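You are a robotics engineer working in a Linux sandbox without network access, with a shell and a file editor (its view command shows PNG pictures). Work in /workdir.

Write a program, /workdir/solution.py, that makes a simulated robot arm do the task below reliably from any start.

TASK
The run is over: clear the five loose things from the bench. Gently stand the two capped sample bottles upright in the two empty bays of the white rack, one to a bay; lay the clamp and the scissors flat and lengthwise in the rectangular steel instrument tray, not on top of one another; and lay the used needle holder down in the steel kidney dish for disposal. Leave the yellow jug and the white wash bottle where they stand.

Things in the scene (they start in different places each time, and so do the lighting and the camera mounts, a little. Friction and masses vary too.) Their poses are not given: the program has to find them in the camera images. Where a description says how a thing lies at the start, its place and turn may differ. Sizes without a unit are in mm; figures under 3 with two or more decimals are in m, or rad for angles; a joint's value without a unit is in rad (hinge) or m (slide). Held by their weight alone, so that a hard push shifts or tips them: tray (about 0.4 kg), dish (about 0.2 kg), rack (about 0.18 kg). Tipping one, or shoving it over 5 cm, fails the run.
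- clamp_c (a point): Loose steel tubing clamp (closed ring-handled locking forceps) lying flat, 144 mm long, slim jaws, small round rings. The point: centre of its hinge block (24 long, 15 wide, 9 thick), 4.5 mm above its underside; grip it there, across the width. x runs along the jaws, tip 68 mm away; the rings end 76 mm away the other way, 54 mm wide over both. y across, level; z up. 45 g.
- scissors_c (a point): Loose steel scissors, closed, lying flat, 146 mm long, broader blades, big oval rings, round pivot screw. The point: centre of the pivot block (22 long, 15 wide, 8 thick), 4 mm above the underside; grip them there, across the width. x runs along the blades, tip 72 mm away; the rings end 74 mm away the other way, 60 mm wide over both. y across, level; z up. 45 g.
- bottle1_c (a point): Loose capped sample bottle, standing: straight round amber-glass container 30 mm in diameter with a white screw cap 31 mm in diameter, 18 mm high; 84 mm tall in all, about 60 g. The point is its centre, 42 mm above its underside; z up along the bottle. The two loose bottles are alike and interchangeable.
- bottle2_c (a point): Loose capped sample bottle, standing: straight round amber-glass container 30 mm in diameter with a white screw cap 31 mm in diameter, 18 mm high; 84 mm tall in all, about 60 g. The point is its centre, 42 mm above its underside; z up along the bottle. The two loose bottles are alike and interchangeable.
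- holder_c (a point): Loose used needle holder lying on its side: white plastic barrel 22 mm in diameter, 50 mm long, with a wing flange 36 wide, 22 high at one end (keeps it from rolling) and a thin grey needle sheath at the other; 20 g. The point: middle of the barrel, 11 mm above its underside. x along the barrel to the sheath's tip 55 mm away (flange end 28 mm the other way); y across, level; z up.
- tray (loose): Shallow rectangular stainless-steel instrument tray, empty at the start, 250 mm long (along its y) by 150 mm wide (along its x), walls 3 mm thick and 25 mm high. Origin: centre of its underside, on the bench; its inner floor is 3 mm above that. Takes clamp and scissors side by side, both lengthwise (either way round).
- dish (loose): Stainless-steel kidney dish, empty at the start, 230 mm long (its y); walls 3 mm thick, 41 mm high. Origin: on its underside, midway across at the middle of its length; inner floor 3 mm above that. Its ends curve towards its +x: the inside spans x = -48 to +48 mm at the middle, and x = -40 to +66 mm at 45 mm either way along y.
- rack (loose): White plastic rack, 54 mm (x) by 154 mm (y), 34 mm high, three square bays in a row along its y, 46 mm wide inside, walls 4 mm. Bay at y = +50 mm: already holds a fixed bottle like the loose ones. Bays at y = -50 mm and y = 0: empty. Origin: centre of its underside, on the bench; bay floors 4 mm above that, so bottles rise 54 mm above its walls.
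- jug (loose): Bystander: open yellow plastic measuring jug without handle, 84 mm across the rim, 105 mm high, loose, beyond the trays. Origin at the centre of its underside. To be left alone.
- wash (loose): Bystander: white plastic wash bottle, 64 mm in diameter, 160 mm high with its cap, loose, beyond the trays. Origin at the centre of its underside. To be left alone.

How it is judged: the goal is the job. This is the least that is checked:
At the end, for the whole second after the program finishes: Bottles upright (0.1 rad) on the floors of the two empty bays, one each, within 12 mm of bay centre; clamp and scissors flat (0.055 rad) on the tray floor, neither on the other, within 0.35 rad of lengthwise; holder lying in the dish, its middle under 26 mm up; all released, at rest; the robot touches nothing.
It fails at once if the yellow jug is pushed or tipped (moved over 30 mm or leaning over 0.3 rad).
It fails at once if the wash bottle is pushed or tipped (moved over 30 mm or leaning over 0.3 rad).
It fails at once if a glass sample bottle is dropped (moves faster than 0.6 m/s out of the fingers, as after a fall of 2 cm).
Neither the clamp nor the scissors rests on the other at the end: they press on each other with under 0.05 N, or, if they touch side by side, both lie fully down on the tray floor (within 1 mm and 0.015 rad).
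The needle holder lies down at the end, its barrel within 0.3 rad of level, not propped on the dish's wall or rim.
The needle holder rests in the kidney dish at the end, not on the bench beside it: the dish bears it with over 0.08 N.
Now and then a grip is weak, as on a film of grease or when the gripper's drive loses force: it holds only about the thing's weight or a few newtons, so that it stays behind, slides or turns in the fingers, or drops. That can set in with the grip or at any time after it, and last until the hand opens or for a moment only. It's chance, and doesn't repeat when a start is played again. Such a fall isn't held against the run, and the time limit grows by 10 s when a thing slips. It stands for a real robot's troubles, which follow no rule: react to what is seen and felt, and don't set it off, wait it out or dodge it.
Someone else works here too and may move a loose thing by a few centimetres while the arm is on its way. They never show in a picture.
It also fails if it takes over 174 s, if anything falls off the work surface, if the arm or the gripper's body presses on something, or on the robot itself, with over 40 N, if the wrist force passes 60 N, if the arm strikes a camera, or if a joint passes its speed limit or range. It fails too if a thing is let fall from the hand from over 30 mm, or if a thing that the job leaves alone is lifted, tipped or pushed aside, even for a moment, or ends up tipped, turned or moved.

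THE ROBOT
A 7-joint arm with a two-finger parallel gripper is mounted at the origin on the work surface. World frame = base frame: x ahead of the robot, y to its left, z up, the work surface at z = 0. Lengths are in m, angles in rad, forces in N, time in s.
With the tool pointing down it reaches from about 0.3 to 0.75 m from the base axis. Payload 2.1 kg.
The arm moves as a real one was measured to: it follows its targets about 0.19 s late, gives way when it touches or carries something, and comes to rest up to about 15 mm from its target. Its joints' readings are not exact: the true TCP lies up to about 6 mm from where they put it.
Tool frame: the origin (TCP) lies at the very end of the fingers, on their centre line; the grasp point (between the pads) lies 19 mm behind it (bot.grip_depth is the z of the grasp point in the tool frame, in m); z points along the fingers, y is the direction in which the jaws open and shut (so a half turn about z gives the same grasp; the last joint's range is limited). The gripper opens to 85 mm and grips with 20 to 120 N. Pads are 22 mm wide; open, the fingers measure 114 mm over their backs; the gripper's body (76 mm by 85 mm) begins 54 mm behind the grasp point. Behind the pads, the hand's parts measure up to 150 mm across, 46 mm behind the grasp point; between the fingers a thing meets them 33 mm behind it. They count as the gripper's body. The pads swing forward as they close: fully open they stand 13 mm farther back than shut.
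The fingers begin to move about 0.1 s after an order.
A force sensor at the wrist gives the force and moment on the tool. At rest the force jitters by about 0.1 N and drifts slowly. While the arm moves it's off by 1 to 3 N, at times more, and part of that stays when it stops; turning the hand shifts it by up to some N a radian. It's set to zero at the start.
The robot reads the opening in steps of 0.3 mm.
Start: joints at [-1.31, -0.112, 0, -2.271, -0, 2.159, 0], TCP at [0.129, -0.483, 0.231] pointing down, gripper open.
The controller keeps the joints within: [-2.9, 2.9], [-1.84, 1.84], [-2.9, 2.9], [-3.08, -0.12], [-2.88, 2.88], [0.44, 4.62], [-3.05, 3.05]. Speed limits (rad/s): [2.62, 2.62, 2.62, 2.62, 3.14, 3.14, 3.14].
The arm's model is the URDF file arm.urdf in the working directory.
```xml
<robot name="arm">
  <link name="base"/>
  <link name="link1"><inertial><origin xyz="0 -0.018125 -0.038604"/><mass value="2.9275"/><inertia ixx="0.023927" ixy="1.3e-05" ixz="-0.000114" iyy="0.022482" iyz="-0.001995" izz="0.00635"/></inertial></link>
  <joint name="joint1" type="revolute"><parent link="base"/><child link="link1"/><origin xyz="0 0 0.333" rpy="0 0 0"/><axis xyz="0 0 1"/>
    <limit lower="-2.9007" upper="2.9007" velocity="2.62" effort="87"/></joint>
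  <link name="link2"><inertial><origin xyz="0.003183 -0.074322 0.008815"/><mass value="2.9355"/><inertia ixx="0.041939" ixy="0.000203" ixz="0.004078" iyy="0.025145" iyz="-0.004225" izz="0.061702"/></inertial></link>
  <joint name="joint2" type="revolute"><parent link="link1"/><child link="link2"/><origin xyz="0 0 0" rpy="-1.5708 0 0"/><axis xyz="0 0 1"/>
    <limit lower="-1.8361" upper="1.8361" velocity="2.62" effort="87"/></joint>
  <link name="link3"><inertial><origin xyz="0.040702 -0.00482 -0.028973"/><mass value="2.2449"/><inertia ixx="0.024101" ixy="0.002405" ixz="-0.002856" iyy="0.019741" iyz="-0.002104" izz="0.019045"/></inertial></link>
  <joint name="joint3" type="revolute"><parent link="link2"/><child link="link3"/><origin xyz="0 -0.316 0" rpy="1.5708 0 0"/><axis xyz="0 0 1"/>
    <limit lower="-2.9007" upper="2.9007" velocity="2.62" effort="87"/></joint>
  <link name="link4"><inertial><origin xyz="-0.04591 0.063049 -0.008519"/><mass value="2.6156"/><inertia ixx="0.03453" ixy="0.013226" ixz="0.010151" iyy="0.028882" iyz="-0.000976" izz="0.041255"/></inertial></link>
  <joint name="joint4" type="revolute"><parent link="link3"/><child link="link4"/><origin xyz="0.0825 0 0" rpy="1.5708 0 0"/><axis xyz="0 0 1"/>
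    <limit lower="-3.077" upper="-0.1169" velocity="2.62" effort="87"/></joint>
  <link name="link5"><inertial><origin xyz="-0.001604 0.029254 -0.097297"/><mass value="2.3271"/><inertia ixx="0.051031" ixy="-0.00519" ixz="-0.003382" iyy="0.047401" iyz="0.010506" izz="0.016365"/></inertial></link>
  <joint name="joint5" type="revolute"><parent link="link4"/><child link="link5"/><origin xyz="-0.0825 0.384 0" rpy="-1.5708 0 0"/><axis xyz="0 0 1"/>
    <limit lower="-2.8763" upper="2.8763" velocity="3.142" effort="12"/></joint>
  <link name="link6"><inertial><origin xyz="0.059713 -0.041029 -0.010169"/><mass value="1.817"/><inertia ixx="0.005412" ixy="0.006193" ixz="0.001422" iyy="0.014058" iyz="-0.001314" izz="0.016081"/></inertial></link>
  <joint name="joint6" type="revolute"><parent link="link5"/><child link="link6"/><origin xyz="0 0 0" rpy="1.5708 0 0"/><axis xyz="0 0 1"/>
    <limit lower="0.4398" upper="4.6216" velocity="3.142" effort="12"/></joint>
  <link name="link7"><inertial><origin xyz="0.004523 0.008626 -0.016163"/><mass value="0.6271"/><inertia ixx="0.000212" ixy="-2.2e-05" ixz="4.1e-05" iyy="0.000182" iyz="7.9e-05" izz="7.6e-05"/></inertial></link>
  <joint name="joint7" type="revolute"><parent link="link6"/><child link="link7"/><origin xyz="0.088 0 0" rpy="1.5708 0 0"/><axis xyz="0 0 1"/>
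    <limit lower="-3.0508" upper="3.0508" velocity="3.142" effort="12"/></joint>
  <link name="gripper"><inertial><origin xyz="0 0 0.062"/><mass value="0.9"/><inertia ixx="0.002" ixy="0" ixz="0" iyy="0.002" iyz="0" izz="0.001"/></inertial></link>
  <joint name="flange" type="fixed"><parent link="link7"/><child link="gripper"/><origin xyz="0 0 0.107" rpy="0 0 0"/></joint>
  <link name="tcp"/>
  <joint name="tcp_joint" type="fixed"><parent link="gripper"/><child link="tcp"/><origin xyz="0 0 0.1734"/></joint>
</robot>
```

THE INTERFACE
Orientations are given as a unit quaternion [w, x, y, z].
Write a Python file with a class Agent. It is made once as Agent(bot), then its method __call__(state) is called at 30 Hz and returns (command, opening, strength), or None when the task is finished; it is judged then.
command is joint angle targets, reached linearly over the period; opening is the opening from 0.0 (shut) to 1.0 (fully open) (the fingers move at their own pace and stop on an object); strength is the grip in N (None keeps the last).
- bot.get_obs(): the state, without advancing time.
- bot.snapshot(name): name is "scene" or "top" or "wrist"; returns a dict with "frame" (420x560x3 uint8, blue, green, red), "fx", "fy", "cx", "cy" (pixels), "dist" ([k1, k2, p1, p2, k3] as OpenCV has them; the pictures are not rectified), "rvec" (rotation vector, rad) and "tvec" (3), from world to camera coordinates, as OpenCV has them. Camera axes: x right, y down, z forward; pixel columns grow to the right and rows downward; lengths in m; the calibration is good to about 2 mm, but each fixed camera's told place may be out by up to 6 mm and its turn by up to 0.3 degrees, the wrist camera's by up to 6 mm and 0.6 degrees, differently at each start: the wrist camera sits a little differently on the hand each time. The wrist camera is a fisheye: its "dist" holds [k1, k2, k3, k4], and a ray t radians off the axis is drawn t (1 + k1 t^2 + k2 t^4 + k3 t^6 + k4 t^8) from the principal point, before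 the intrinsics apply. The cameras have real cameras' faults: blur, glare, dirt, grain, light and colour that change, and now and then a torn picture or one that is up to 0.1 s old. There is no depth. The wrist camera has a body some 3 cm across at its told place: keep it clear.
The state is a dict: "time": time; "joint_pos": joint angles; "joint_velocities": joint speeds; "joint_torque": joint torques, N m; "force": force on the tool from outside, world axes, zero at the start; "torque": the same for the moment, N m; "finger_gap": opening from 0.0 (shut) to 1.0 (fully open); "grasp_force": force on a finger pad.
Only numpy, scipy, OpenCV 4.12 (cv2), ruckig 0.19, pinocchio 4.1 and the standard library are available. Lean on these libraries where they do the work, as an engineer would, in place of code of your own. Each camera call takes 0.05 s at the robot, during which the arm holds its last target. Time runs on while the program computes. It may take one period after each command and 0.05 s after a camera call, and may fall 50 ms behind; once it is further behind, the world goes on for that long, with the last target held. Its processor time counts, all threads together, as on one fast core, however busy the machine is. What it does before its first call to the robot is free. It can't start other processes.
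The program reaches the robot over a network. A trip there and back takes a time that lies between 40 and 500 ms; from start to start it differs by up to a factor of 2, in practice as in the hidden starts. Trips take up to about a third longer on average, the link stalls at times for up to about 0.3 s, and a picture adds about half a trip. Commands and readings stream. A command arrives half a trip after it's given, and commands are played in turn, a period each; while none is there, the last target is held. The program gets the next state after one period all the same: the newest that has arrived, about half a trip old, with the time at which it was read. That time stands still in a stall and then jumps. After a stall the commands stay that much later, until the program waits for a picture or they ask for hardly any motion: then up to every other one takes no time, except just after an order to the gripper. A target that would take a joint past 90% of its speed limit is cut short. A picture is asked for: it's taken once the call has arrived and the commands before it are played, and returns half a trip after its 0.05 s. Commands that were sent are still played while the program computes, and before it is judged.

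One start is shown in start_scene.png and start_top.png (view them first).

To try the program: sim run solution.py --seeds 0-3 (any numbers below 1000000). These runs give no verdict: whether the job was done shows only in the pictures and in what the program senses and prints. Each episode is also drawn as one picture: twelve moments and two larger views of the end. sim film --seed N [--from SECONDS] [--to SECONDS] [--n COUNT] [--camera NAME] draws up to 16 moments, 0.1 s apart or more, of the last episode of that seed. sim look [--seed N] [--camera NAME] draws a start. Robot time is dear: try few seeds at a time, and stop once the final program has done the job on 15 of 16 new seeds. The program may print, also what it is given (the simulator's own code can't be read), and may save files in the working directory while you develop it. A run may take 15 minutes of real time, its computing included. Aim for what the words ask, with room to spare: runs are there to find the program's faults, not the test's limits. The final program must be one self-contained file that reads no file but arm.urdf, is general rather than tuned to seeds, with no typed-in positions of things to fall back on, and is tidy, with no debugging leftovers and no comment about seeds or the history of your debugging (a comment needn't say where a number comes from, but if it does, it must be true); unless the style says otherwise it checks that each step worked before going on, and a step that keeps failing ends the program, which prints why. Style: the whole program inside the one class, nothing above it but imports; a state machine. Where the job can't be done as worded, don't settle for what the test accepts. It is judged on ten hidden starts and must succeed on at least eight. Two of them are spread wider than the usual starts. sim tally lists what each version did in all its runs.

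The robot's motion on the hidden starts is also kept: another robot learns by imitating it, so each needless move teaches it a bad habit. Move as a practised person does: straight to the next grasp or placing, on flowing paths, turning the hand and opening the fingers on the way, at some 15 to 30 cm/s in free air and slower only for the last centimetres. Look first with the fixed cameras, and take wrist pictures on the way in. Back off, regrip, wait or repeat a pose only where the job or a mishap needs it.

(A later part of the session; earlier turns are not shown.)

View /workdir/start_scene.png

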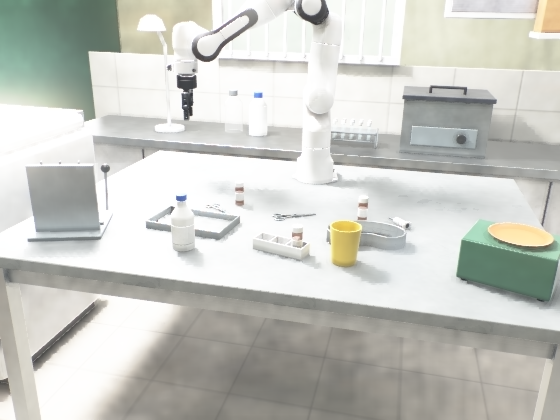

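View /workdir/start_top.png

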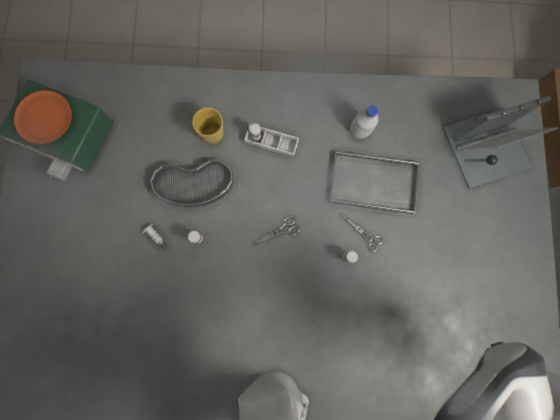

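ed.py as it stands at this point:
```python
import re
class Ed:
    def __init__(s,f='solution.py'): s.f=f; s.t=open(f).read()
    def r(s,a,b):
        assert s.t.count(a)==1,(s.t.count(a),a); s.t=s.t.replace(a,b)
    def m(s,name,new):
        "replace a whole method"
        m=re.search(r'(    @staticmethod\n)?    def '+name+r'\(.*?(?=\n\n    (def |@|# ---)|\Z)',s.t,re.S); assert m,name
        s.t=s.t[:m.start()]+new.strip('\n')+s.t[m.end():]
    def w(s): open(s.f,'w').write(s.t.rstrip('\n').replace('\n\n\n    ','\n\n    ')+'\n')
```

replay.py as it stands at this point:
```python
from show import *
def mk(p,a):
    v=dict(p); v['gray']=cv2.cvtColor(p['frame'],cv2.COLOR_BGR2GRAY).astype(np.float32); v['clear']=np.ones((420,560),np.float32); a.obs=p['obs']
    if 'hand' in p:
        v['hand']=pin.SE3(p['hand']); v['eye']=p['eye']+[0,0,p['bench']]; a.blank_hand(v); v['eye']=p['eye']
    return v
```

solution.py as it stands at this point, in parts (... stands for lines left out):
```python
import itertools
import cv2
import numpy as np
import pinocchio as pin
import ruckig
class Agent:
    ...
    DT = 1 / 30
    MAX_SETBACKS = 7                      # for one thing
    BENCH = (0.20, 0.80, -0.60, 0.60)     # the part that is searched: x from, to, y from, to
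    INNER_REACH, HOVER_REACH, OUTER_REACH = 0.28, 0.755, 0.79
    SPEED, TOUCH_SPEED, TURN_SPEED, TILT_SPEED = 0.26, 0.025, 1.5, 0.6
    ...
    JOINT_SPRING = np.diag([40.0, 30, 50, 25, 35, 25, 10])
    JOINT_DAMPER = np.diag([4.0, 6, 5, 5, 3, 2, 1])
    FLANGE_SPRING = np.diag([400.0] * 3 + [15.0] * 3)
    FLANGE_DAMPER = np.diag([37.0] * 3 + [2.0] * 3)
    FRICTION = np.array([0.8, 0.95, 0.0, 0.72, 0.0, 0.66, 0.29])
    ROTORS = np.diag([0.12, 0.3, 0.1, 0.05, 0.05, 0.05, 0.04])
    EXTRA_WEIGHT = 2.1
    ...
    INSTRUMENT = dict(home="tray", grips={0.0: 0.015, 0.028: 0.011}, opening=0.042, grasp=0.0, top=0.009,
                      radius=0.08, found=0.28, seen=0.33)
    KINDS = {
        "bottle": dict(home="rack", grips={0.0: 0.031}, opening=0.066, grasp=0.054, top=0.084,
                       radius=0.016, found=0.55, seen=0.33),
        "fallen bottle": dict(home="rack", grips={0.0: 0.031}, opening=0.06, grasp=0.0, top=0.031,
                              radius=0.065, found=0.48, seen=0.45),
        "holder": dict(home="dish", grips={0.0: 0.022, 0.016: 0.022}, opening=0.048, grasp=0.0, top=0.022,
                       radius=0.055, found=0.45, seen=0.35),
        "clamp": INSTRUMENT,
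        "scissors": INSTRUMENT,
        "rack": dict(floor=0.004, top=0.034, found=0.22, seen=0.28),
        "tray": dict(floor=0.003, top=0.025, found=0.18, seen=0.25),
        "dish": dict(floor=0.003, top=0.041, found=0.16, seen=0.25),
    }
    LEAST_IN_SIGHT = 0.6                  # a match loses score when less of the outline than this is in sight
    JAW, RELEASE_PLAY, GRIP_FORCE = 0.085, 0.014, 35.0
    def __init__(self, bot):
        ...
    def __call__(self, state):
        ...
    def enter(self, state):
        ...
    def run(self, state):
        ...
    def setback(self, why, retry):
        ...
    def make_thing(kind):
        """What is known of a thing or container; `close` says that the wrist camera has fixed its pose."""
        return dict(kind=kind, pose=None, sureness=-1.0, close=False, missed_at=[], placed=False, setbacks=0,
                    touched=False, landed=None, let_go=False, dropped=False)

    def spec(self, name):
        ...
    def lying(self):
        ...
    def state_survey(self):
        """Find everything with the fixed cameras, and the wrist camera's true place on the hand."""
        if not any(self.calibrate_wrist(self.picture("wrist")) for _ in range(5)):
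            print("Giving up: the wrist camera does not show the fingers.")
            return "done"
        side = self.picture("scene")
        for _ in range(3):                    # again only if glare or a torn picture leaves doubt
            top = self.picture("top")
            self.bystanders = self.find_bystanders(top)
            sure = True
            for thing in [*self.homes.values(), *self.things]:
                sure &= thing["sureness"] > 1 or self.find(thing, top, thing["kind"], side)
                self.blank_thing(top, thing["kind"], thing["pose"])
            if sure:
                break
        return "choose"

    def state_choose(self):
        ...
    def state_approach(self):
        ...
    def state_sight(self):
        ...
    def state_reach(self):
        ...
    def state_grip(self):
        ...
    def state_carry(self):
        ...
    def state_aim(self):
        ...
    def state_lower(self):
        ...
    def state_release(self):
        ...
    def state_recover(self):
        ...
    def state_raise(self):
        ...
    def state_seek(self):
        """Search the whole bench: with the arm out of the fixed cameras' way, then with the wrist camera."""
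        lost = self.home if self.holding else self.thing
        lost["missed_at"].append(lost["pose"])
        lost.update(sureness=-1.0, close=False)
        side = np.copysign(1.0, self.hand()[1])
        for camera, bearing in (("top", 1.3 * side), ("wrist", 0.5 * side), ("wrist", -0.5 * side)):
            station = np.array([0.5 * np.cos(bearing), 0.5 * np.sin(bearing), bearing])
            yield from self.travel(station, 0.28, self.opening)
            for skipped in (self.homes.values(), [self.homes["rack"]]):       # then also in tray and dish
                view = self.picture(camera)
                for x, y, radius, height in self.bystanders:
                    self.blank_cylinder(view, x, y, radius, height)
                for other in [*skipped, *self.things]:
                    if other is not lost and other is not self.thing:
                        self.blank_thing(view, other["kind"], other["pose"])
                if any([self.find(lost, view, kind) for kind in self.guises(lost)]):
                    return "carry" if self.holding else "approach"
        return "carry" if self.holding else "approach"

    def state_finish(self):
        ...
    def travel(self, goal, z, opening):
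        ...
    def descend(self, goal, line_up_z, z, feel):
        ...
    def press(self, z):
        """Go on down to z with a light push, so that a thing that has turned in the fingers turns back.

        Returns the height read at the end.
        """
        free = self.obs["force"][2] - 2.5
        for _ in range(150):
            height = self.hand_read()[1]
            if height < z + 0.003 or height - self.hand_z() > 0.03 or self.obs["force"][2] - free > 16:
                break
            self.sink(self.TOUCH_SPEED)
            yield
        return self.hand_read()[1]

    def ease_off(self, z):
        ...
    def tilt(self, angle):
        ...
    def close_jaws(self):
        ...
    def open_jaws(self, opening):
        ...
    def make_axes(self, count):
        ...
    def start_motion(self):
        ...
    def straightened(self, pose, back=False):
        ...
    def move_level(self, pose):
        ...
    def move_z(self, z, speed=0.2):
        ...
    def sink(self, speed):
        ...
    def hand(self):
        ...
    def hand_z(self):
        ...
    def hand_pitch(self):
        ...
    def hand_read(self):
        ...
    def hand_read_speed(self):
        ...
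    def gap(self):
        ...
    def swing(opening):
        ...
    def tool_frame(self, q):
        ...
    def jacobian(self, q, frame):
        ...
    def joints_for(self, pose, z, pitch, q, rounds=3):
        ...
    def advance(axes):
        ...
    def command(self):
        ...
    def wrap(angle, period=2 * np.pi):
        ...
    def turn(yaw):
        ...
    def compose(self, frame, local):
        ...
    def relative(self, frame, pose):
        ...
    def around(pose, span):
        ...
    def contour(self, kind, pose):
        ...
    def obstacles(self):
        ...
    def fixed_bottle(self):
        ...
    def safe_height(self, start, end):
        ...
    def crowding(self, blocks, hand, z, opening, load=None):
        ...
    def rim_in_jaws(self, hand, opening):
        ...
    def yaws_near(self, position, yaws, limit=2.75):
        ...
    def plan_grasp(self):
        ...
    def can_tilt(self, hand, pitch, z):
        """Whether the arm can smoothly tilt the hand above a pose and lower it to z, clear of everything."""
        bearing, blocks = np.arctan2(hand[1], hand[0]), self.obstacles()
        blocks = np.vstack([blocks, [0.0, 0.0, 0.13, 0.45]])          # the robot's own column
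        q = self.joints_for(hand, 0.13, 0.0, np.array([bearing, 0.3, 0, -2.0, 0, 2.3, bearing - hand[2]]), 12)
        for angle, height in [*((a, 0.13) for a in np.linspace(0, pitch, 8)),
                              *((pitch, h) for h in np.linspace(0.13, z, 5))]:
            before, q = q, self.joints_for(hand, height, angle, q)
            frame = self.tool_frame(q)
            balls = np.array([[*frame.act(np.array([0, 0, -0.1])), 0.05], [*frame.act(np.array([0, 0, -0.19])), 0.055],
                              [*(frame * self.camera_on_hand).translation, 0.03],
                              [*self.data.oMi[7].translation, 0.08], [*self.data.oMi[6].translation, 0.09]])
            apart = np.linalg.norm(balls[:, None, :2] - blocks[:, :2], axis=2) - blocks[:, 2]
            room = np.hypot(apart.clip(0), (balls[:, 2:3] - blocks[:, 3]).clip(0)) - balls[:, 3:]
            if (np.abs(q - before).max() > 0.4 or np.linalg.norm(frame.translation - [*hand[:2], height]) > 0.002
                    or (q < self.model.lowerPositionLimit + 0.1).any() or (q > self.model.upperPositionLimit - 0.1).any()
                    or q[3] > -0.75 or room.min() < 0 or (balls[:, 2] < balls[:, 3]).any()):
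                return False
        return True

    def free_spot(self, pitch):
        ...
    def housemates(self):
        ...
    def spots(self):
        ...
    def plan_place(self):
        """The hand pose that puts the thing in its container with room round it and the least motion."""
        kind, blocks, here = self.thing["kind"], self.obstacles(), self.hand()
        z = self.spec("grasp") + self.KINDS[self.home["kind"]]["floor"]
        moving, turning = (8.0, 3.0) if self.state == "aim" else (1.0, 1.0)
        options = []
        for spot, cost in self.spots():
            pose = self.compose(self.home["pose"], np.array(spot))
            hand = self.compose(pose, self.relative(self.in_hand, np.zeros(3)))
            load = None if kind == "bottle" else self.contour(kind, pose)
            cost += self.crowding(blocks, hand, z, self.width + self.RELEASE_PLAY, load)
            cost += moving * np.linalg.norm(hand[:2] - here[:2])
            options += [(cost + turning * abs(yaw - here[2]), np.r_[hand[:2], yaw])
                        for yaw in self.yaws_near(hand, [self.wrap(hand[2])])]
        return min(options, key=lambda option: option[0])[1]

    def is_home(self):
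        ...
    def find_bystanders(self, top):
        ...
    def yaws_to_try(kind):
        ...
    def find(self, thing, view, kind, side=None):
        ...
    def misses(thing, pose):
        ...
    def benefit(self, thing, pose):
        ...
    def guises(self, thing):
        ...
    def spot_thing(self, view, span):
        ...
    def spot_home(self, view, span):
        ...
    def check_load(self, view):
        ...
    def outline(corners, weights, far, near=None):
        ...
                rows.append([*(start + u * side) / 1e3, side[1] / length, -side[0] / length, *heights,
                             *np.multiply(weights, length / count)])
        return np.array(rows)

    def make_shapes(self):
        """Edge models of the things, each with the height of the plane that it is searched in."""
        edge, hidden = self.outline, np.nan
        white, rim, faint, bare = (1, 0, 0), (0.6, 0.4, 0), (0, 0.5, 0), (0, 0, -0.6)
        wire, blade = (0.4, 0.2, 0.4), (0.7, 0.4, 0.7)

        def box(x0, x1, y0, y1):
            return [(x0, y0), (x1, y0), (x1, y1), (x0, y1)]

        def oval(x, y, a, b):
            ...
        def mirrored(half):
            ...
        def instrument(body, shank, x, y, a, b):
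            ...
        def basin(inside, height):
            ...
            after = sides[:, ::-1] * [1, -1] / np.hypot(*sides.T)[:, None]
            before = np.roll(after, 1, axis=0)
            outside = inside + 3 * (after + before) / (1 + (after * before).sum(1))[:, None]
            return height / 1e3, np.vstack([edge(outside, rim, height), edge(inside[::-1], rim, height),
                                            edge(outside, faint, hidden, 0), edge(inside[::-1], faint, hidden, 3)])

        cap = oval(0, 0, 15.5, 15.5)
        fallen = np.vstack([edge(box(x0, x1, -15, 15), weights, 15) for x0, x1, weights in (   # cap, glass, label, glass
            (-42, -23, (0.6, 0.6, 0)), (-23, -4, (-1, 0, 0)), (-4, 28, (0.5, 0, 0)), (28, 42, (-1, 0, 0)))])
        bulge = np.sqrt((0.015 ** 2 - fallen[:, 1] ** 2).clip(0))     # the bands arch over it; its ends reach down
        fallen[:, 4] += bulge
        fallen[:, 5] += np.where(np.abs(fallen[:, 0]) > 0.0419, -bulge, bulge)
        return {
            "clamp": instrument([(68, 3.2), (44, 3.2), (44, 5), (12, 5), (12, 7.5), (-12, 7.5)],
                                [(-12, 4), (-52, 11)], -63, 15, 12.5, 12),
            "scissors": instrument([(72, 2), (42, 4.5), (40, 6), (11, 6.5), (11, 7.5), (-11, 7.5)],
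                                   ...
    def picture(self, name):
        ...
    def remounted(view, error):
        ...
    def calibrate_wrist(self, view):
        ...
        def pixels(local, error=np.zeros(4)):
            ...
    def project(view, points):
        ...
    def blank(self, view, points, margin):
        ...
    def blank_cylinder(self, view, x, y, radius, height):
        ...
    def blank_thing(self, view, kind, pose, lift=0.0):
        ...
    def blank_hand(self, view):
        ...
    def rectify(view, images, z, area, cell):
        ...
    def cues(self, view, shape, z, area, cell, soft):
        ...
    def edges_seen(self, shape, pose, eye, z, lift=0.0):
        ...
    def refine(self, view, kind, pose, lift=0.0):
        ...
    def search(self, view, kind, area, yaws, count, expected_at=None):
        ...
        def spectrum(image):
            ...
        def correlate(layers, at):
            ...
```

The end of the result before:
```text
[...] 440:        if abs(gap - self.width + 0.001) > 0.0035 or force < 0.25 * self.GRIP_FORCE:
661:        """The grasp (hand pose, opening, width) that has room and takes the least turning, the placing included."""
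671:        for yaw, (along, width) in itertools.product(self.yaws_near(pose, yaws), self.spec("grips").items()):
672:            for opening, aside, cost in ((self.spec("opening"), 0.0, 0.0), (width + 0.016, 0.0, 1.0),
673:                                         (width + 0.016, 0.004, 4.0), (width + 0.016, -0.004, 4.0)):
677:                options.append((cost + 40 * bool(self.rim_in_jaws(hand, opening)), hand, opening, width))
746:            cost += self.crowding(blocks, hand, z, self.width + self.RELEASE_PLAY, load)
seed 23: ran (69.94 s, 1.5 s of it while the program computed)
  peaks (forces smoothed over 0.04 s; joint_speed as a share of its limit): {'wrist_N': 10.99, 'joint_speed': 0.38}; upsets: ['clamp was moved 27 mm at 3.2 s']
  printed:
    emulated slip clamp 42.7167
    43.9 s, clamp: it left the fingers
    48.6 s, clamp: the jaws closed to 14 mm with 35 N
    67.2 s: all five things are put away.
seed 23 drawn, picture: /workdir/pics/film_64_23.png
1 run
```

```bash
cd /workdir && python - <<'E'
from ed import Ed
e=Ed()
e.r('''        if abs(gap - self.width + 0.001) > 0.0035 or force < 0.25 * self.GRIP_FORCE:
''','''        fits = self.width - 0.0045 < gap < max(self.spec("grips").values()) + 0.0025
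        if not fits or force < 0.25 * self.GRIP_FORCE:
''')
e.r('''        self.holding, self.grasp_z = True, self.hand_read()[1]
''','''        self.holding, self.grasp_z, self.width = True, self.hand_read()[1], max(self.width, gap)
''')
e.w()
E
awk 'length>120{print FILENAME":"FNR": "length}' solution.py; python -m pyflakes solution.py 2>&1 | head
```

View /workdir/pics/film_64_23.png

```text
solution.py:696: 121
solution.py:935: 121
```

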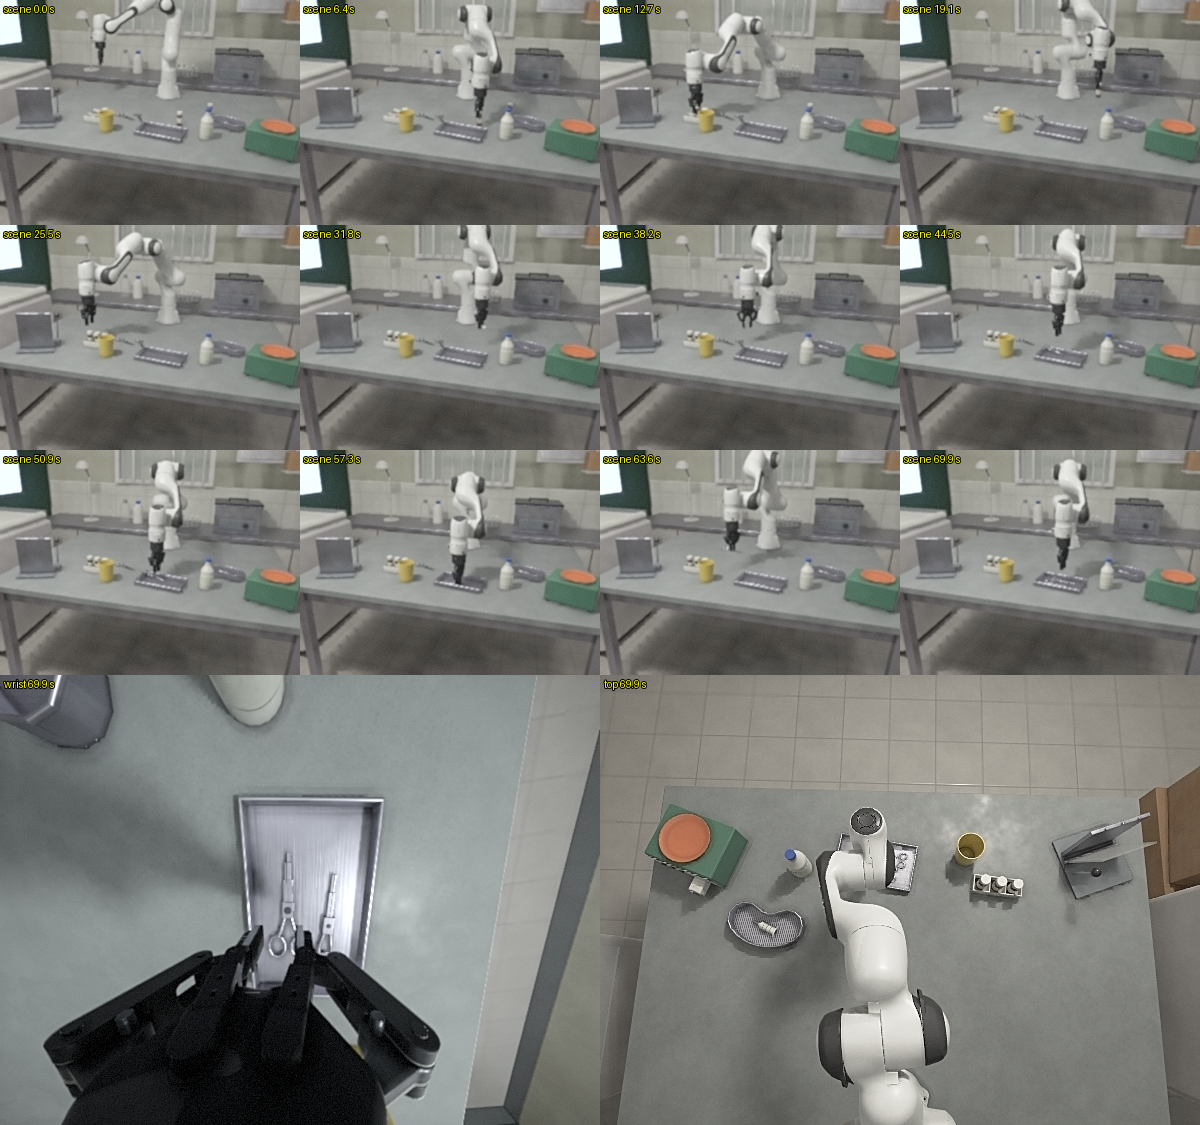

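```bash
cd /workdir && export OMP_NUM_THREADS=1 OPENBLAS_NUM_THREADS=1 && cat > t11.py <<'E'
from replay import *
np.set_printoptions(precision=2)
for s in range(10,26):
    r=run(s)
    for i,p in enumerate(r['P']):
        if p['state']=='aim' and p['kind']=='bottle':
            v=mk(p,A); v['clear']=p['clear'].astype(np.float32); was=p['homes']['rack']
            m=A.search(v,'rack',A.around(was,.06),was[2]+np.arange(-6,7)*.07,5,was)
            print(s,i,[(f'{sc:.2f}',*np.round(A.relative(was,q)[:2]*1e3).astype(int).tolist()) for q,sc in m[:3]])
E
python t11.py
```

```text
10 5 [('0.46', 2, -6), ('0.34', 1, 44), ('0.29', 3, -17)]
10 9 [('0.51', -1, 0), ('0.35', -1, -50), ('0.33', -1, 16)]
11 4 [('0.46', 14, -3), ('0.36', 14, 47), ('0.32', 15, -54)]
11 7 [('0.50', -2, -3), ('0.37', -2, 48), ('0.37', -2, -53)]
12 4 [('0.56', 0, -9), ('0.35', 0, -18), ('0.34', 0, 40)]
12 7 [('0.66', 0, 0), ('0.47', -1, -51), ('0.41', 0, -15)]
13 4 [('0.64', -4, -8), ('0.38', -4, -17), ('0.36', -4, -59)]
13 7 [('0.63', -1, 0), ('0.48', -1, -50), ('0.43', -1, 15)]
14 4 [('0.56', 6, -10), ('0.36', 5, 39), ('0.25', 6, -27)]
14 7 [('0.72', -1, 0), ('0.56', -1, -50), ('0.43', -1, 16)]
15 4 [('0.52', 2, -10), ('0.33', 2, 40), ('0.27', 2, -62)]
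15 7 [('0.68', 0, 0), ('0.46', 0, -51), ('0.40', -1, 50)]
16 7 [('0.44', 3, -1), ('0.34', 4, -52), ('0.31', 3, -21)]
16 11 [('0.55', -2, 1), ('0.37', -2, -49), ('0.29', -1, -13)]
17 4 [('0.71', 10, -11), ('0.46', 11, -61), ('0.42', 10, 39)]
17 7 [('0.53', -1, 0), ('0.34', -1, -15), ('0.33', -1, 19)]
18 6 [('0.71', 1, -8), ('0.45', 1, 7), ('0.44', 1, -18)]
18 9 [('0.55', 1, 0), ('0.44', 1, 49), ('0.29', 2, -51)]
19 8 [('0.58', 0, -12), ('0.32', 0, -28), ('0.31', 0, -31)]
19 11 [('0.61', 0, 1), ('0.46', -1, -49), ('0.38', -1, -12)]
20 9 [('0.44', 5, 5), ('0.34', -1, 54), ('0.23', 8, -15)]
20 12 [('0.49', 0, 1), ('0.31', 0, 16), ('0.27', -1, 23)]
21 8 [('0.56', -1, -13), ('0.34', -1, 37), ('0.25', -2, -35)]
21 11 [('0.54', 0, 1), ('0.40', -1, -50), ('0.35', 0, 51)]
22 4 [('0.59', 4, -2), ('0.36', 5, 48), ('0.28', 4, -14)]
22 7 [('0.71', 1, 2), ('0.51', 1, -49), ('0.40', 1, 52)]
23 4 [('0.38', -2, -1), ('0.24', -2, 7), ('0.23', -2, 48)]
23 7 [('0.47', -1, 1), ('0.36', -2, -50), ('0.33', -1, 8)]
24 5 [('0.34', 4, -16), ('0.25', 4, 34), ('0.21', 3, 1)]
24 8 [('0.40', -1, 1), ('0.31', -2, -50), ('0.30', -2, 16)]
25 4 [('0.61', 4, -8), ('0.39', 4, 42), ('0.33', 3, -25)]
25 7 [('0.76', -1, 0), ('0.53', -1, -50), ('0.43', -1, 50)]
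```

```bash
cd /workdir && python - <<'E'
from ed import Ed
e=Ed()
e.r('''            print("Giving up: the wrist camera does not show the fingers.")
            return "done"
''','''            print("The wrist camera does not show the pads clearly; going by its told place.")
''')
e.r('''            cost += moving * np.linalg.norm(hand[:2] - here[:2])
''','''            cost += moving * np.linalg.norm(hand[:2] - here[:2])
            cost += 100 * max(np.linalg.norm(hand[:2]) - self.HOVER_REACH, 0.0)
''')
e.r('''            if (np.abs(q - before).max() > 0.4 or np.linalg.norm(frame.translation - [*hand[:2], height]) > 0.002
                    or (q < self.model.lowerPositionLimit + 0.1).any() or (q > self.model.upperPositionLimit - 0.1).any()
                    or q[3] > -0.75 or room.min() < 0 or (balls[:, 2] < balls[:, 3]).any()):
''','''            travel_left = np.minimum(q - self.model.lowerPositionLimit, self.model.upperPositionLimit - q).min()
            if (np.abs(q - before).max() > 0.4 or np.linalg.norm(frame.translation - [*hand[:2], height]) > 0.002
                    or travel_left < 0.1 or q[3] > -0.75 or room.min() < 0 or (balls[:, 2] < balls[:, 3]).any()):
''')
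e.r('''        fallen = np.vstack([edge(box(x0, x1, -15, 15), weights, 15) for x0, x1, weights in (   # cap, glass, label, glass
            (-42, -23, (0.6, 0.6, 0)), (-23, -4, (-1, 0, 0)), (-4, 28, (0.5, 0, 0)), (28, 42, (-1, 0, 0)))])
''','''        bands = (-42, -23, (0.6, 0.6, 0)), (-23, -4, dark), (-4, 28, (0.5, 0, 0)), (28, 42, dark)   # cap first
        fallen = np.vstack([edge(box(x0, x1, -15, 15), weights, 15) for x0, x1, weights in bands])
''')
e.r('''        white, rim, faint, bare = (1, 0, 0), (0.6, 0.4, 0),''','''        white, dark, rim, faint, bare = (1, 0, 0), (-1, 0, 0), (0.6, 0.4, 0),''')
e.r('''                if any([self.find(lost, view, kind) for kind in self.guises(lost)]):
''','''                for kind in self.guises(lost):
                    self.find(lost, view, kind)
                if lost["sureness"] > 1:
''')
e.r('''        """What is known of a thing or container; `close` says that the wrist camera has fixed its pose."""
        return dict(kind=kind, pose=None, sureness=-1.0, close=False, missed_at=[], placed=False, setbacks=0,
                    touched=False, landed=None, let_go=False, dropped=False)
''','''        """What is known of a thing or container."""
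        return dict(kind=kind, pose=None, placed=False, setbacks=0,
                    sureness=-1.0,            # of the match from afar; over 1 is sure
                    close=False,              # the wrist camera has fixed its pose
                    missed_at=[],             # poses at which the wrist camera failed to see it
                    touched=False,            # the hand has been at it
                    landed=None,              # the height at which the fingers last stopped early
                    let_go=False,             # it was set down, but not seen to lie well
                    dropped=False)            # it has just fallen from some height
''')
e.r('''        """Go on down to z with a light push, so that a thing that has turned in the fingers turns back.
''','''        """Go on down to z with a limited push, so that a thing that has turned in the fingers turns back.
''')
e.w()
E
awk 'length>120{print FILENAME":"FNR": "length}' solution.py; python -m pyflakes solution.py; python - <<'E'
import ast,re
t=open('/workdir/solution.py').read()
for n in set(re.findall(r'def (\w+)',t))|set(re.findall(r'\b([A-Z_]{3,})\b',t)):
    if len(re.findall(r'\b'+n+r'\b',t))<2 and not n.startswith(('state_','__')): print('once',n)
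E
grep -n 'print(' solution.py; sim run solution.py --seeds 100-103
```

```text
once DFT_REAL_OUTPUT
once TCP
once URDF
once DFT_SCALE
once LOCAL_WORLD_ALIGNED
117:        print(f"{self.obs['time']:.1f} s, {self.thing['kind']}: {why}")
120:        print(f"Giving up: the {self.thing['kind']} keeps failing.")
146:            print("The wrist camera does not show the pads clearly; going by its told place.")
163:            print(f"{self.obs['time']:.1f} s: all five things are put away.")
255:            print(f"{self.obs['time']:.1f} s, {self.thing['kind']}: one end is down first, easing it flat")
seed 100: ran (53.0 s, 1.4 s of it while the program computed)
  peaks (forces smoothed over 0.04 s; joint_speed as a share of its limit): {'wrist_N': 12.19, 'joint_speed': 0.52}
  printed:
    50.7 s: all five things are put away.
seed 101: ran (50.93 s, 1.13 s of it while the program computed)
  peaks (forces smoothed over 0.04 s; joint_speed as a share of its limit): {'wrist_N': 11.66, 'joint_speed': 0.53}
  printed:
    48.7 s: all five things are put away.
seed 102: ran (55.6 s, 1.32 s of it while the program computed)
  peaks (forces smoothed over 0.04 s; joint_speed as a share of its limit): {'wrist_N': 13.86, 'joint_speed': 0.55}; upsets: ['clamp was moved 26 mm at 3.8 s']
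  printed:
    53.2 s: all five things are put away.
seed 103: ran (58.73 s, 1.47 s of it while the program computed)
  peaks (forces smoothed over 0.04 s; joint_speed as a share of its limit): {'wrist_N': 11.66, 'joint_speed': 0.42}; upsets: ['clamp was moved 18 mm at 7.8 s']
  printed:
    7.2 s, bottle: it left the fingers
    56.4 s: all five things are put away.
seed 100 drawn, picture: /workdir/pics/film_68_100.png
seed 101 drawn, picture: /workdir/pics/film_68_101.png
seed 102 drawn, picture: /workdir/pics/film_68_102.png
seed 103 drawn, picture: /workdir/pics/film_68_103.png
4 run
```

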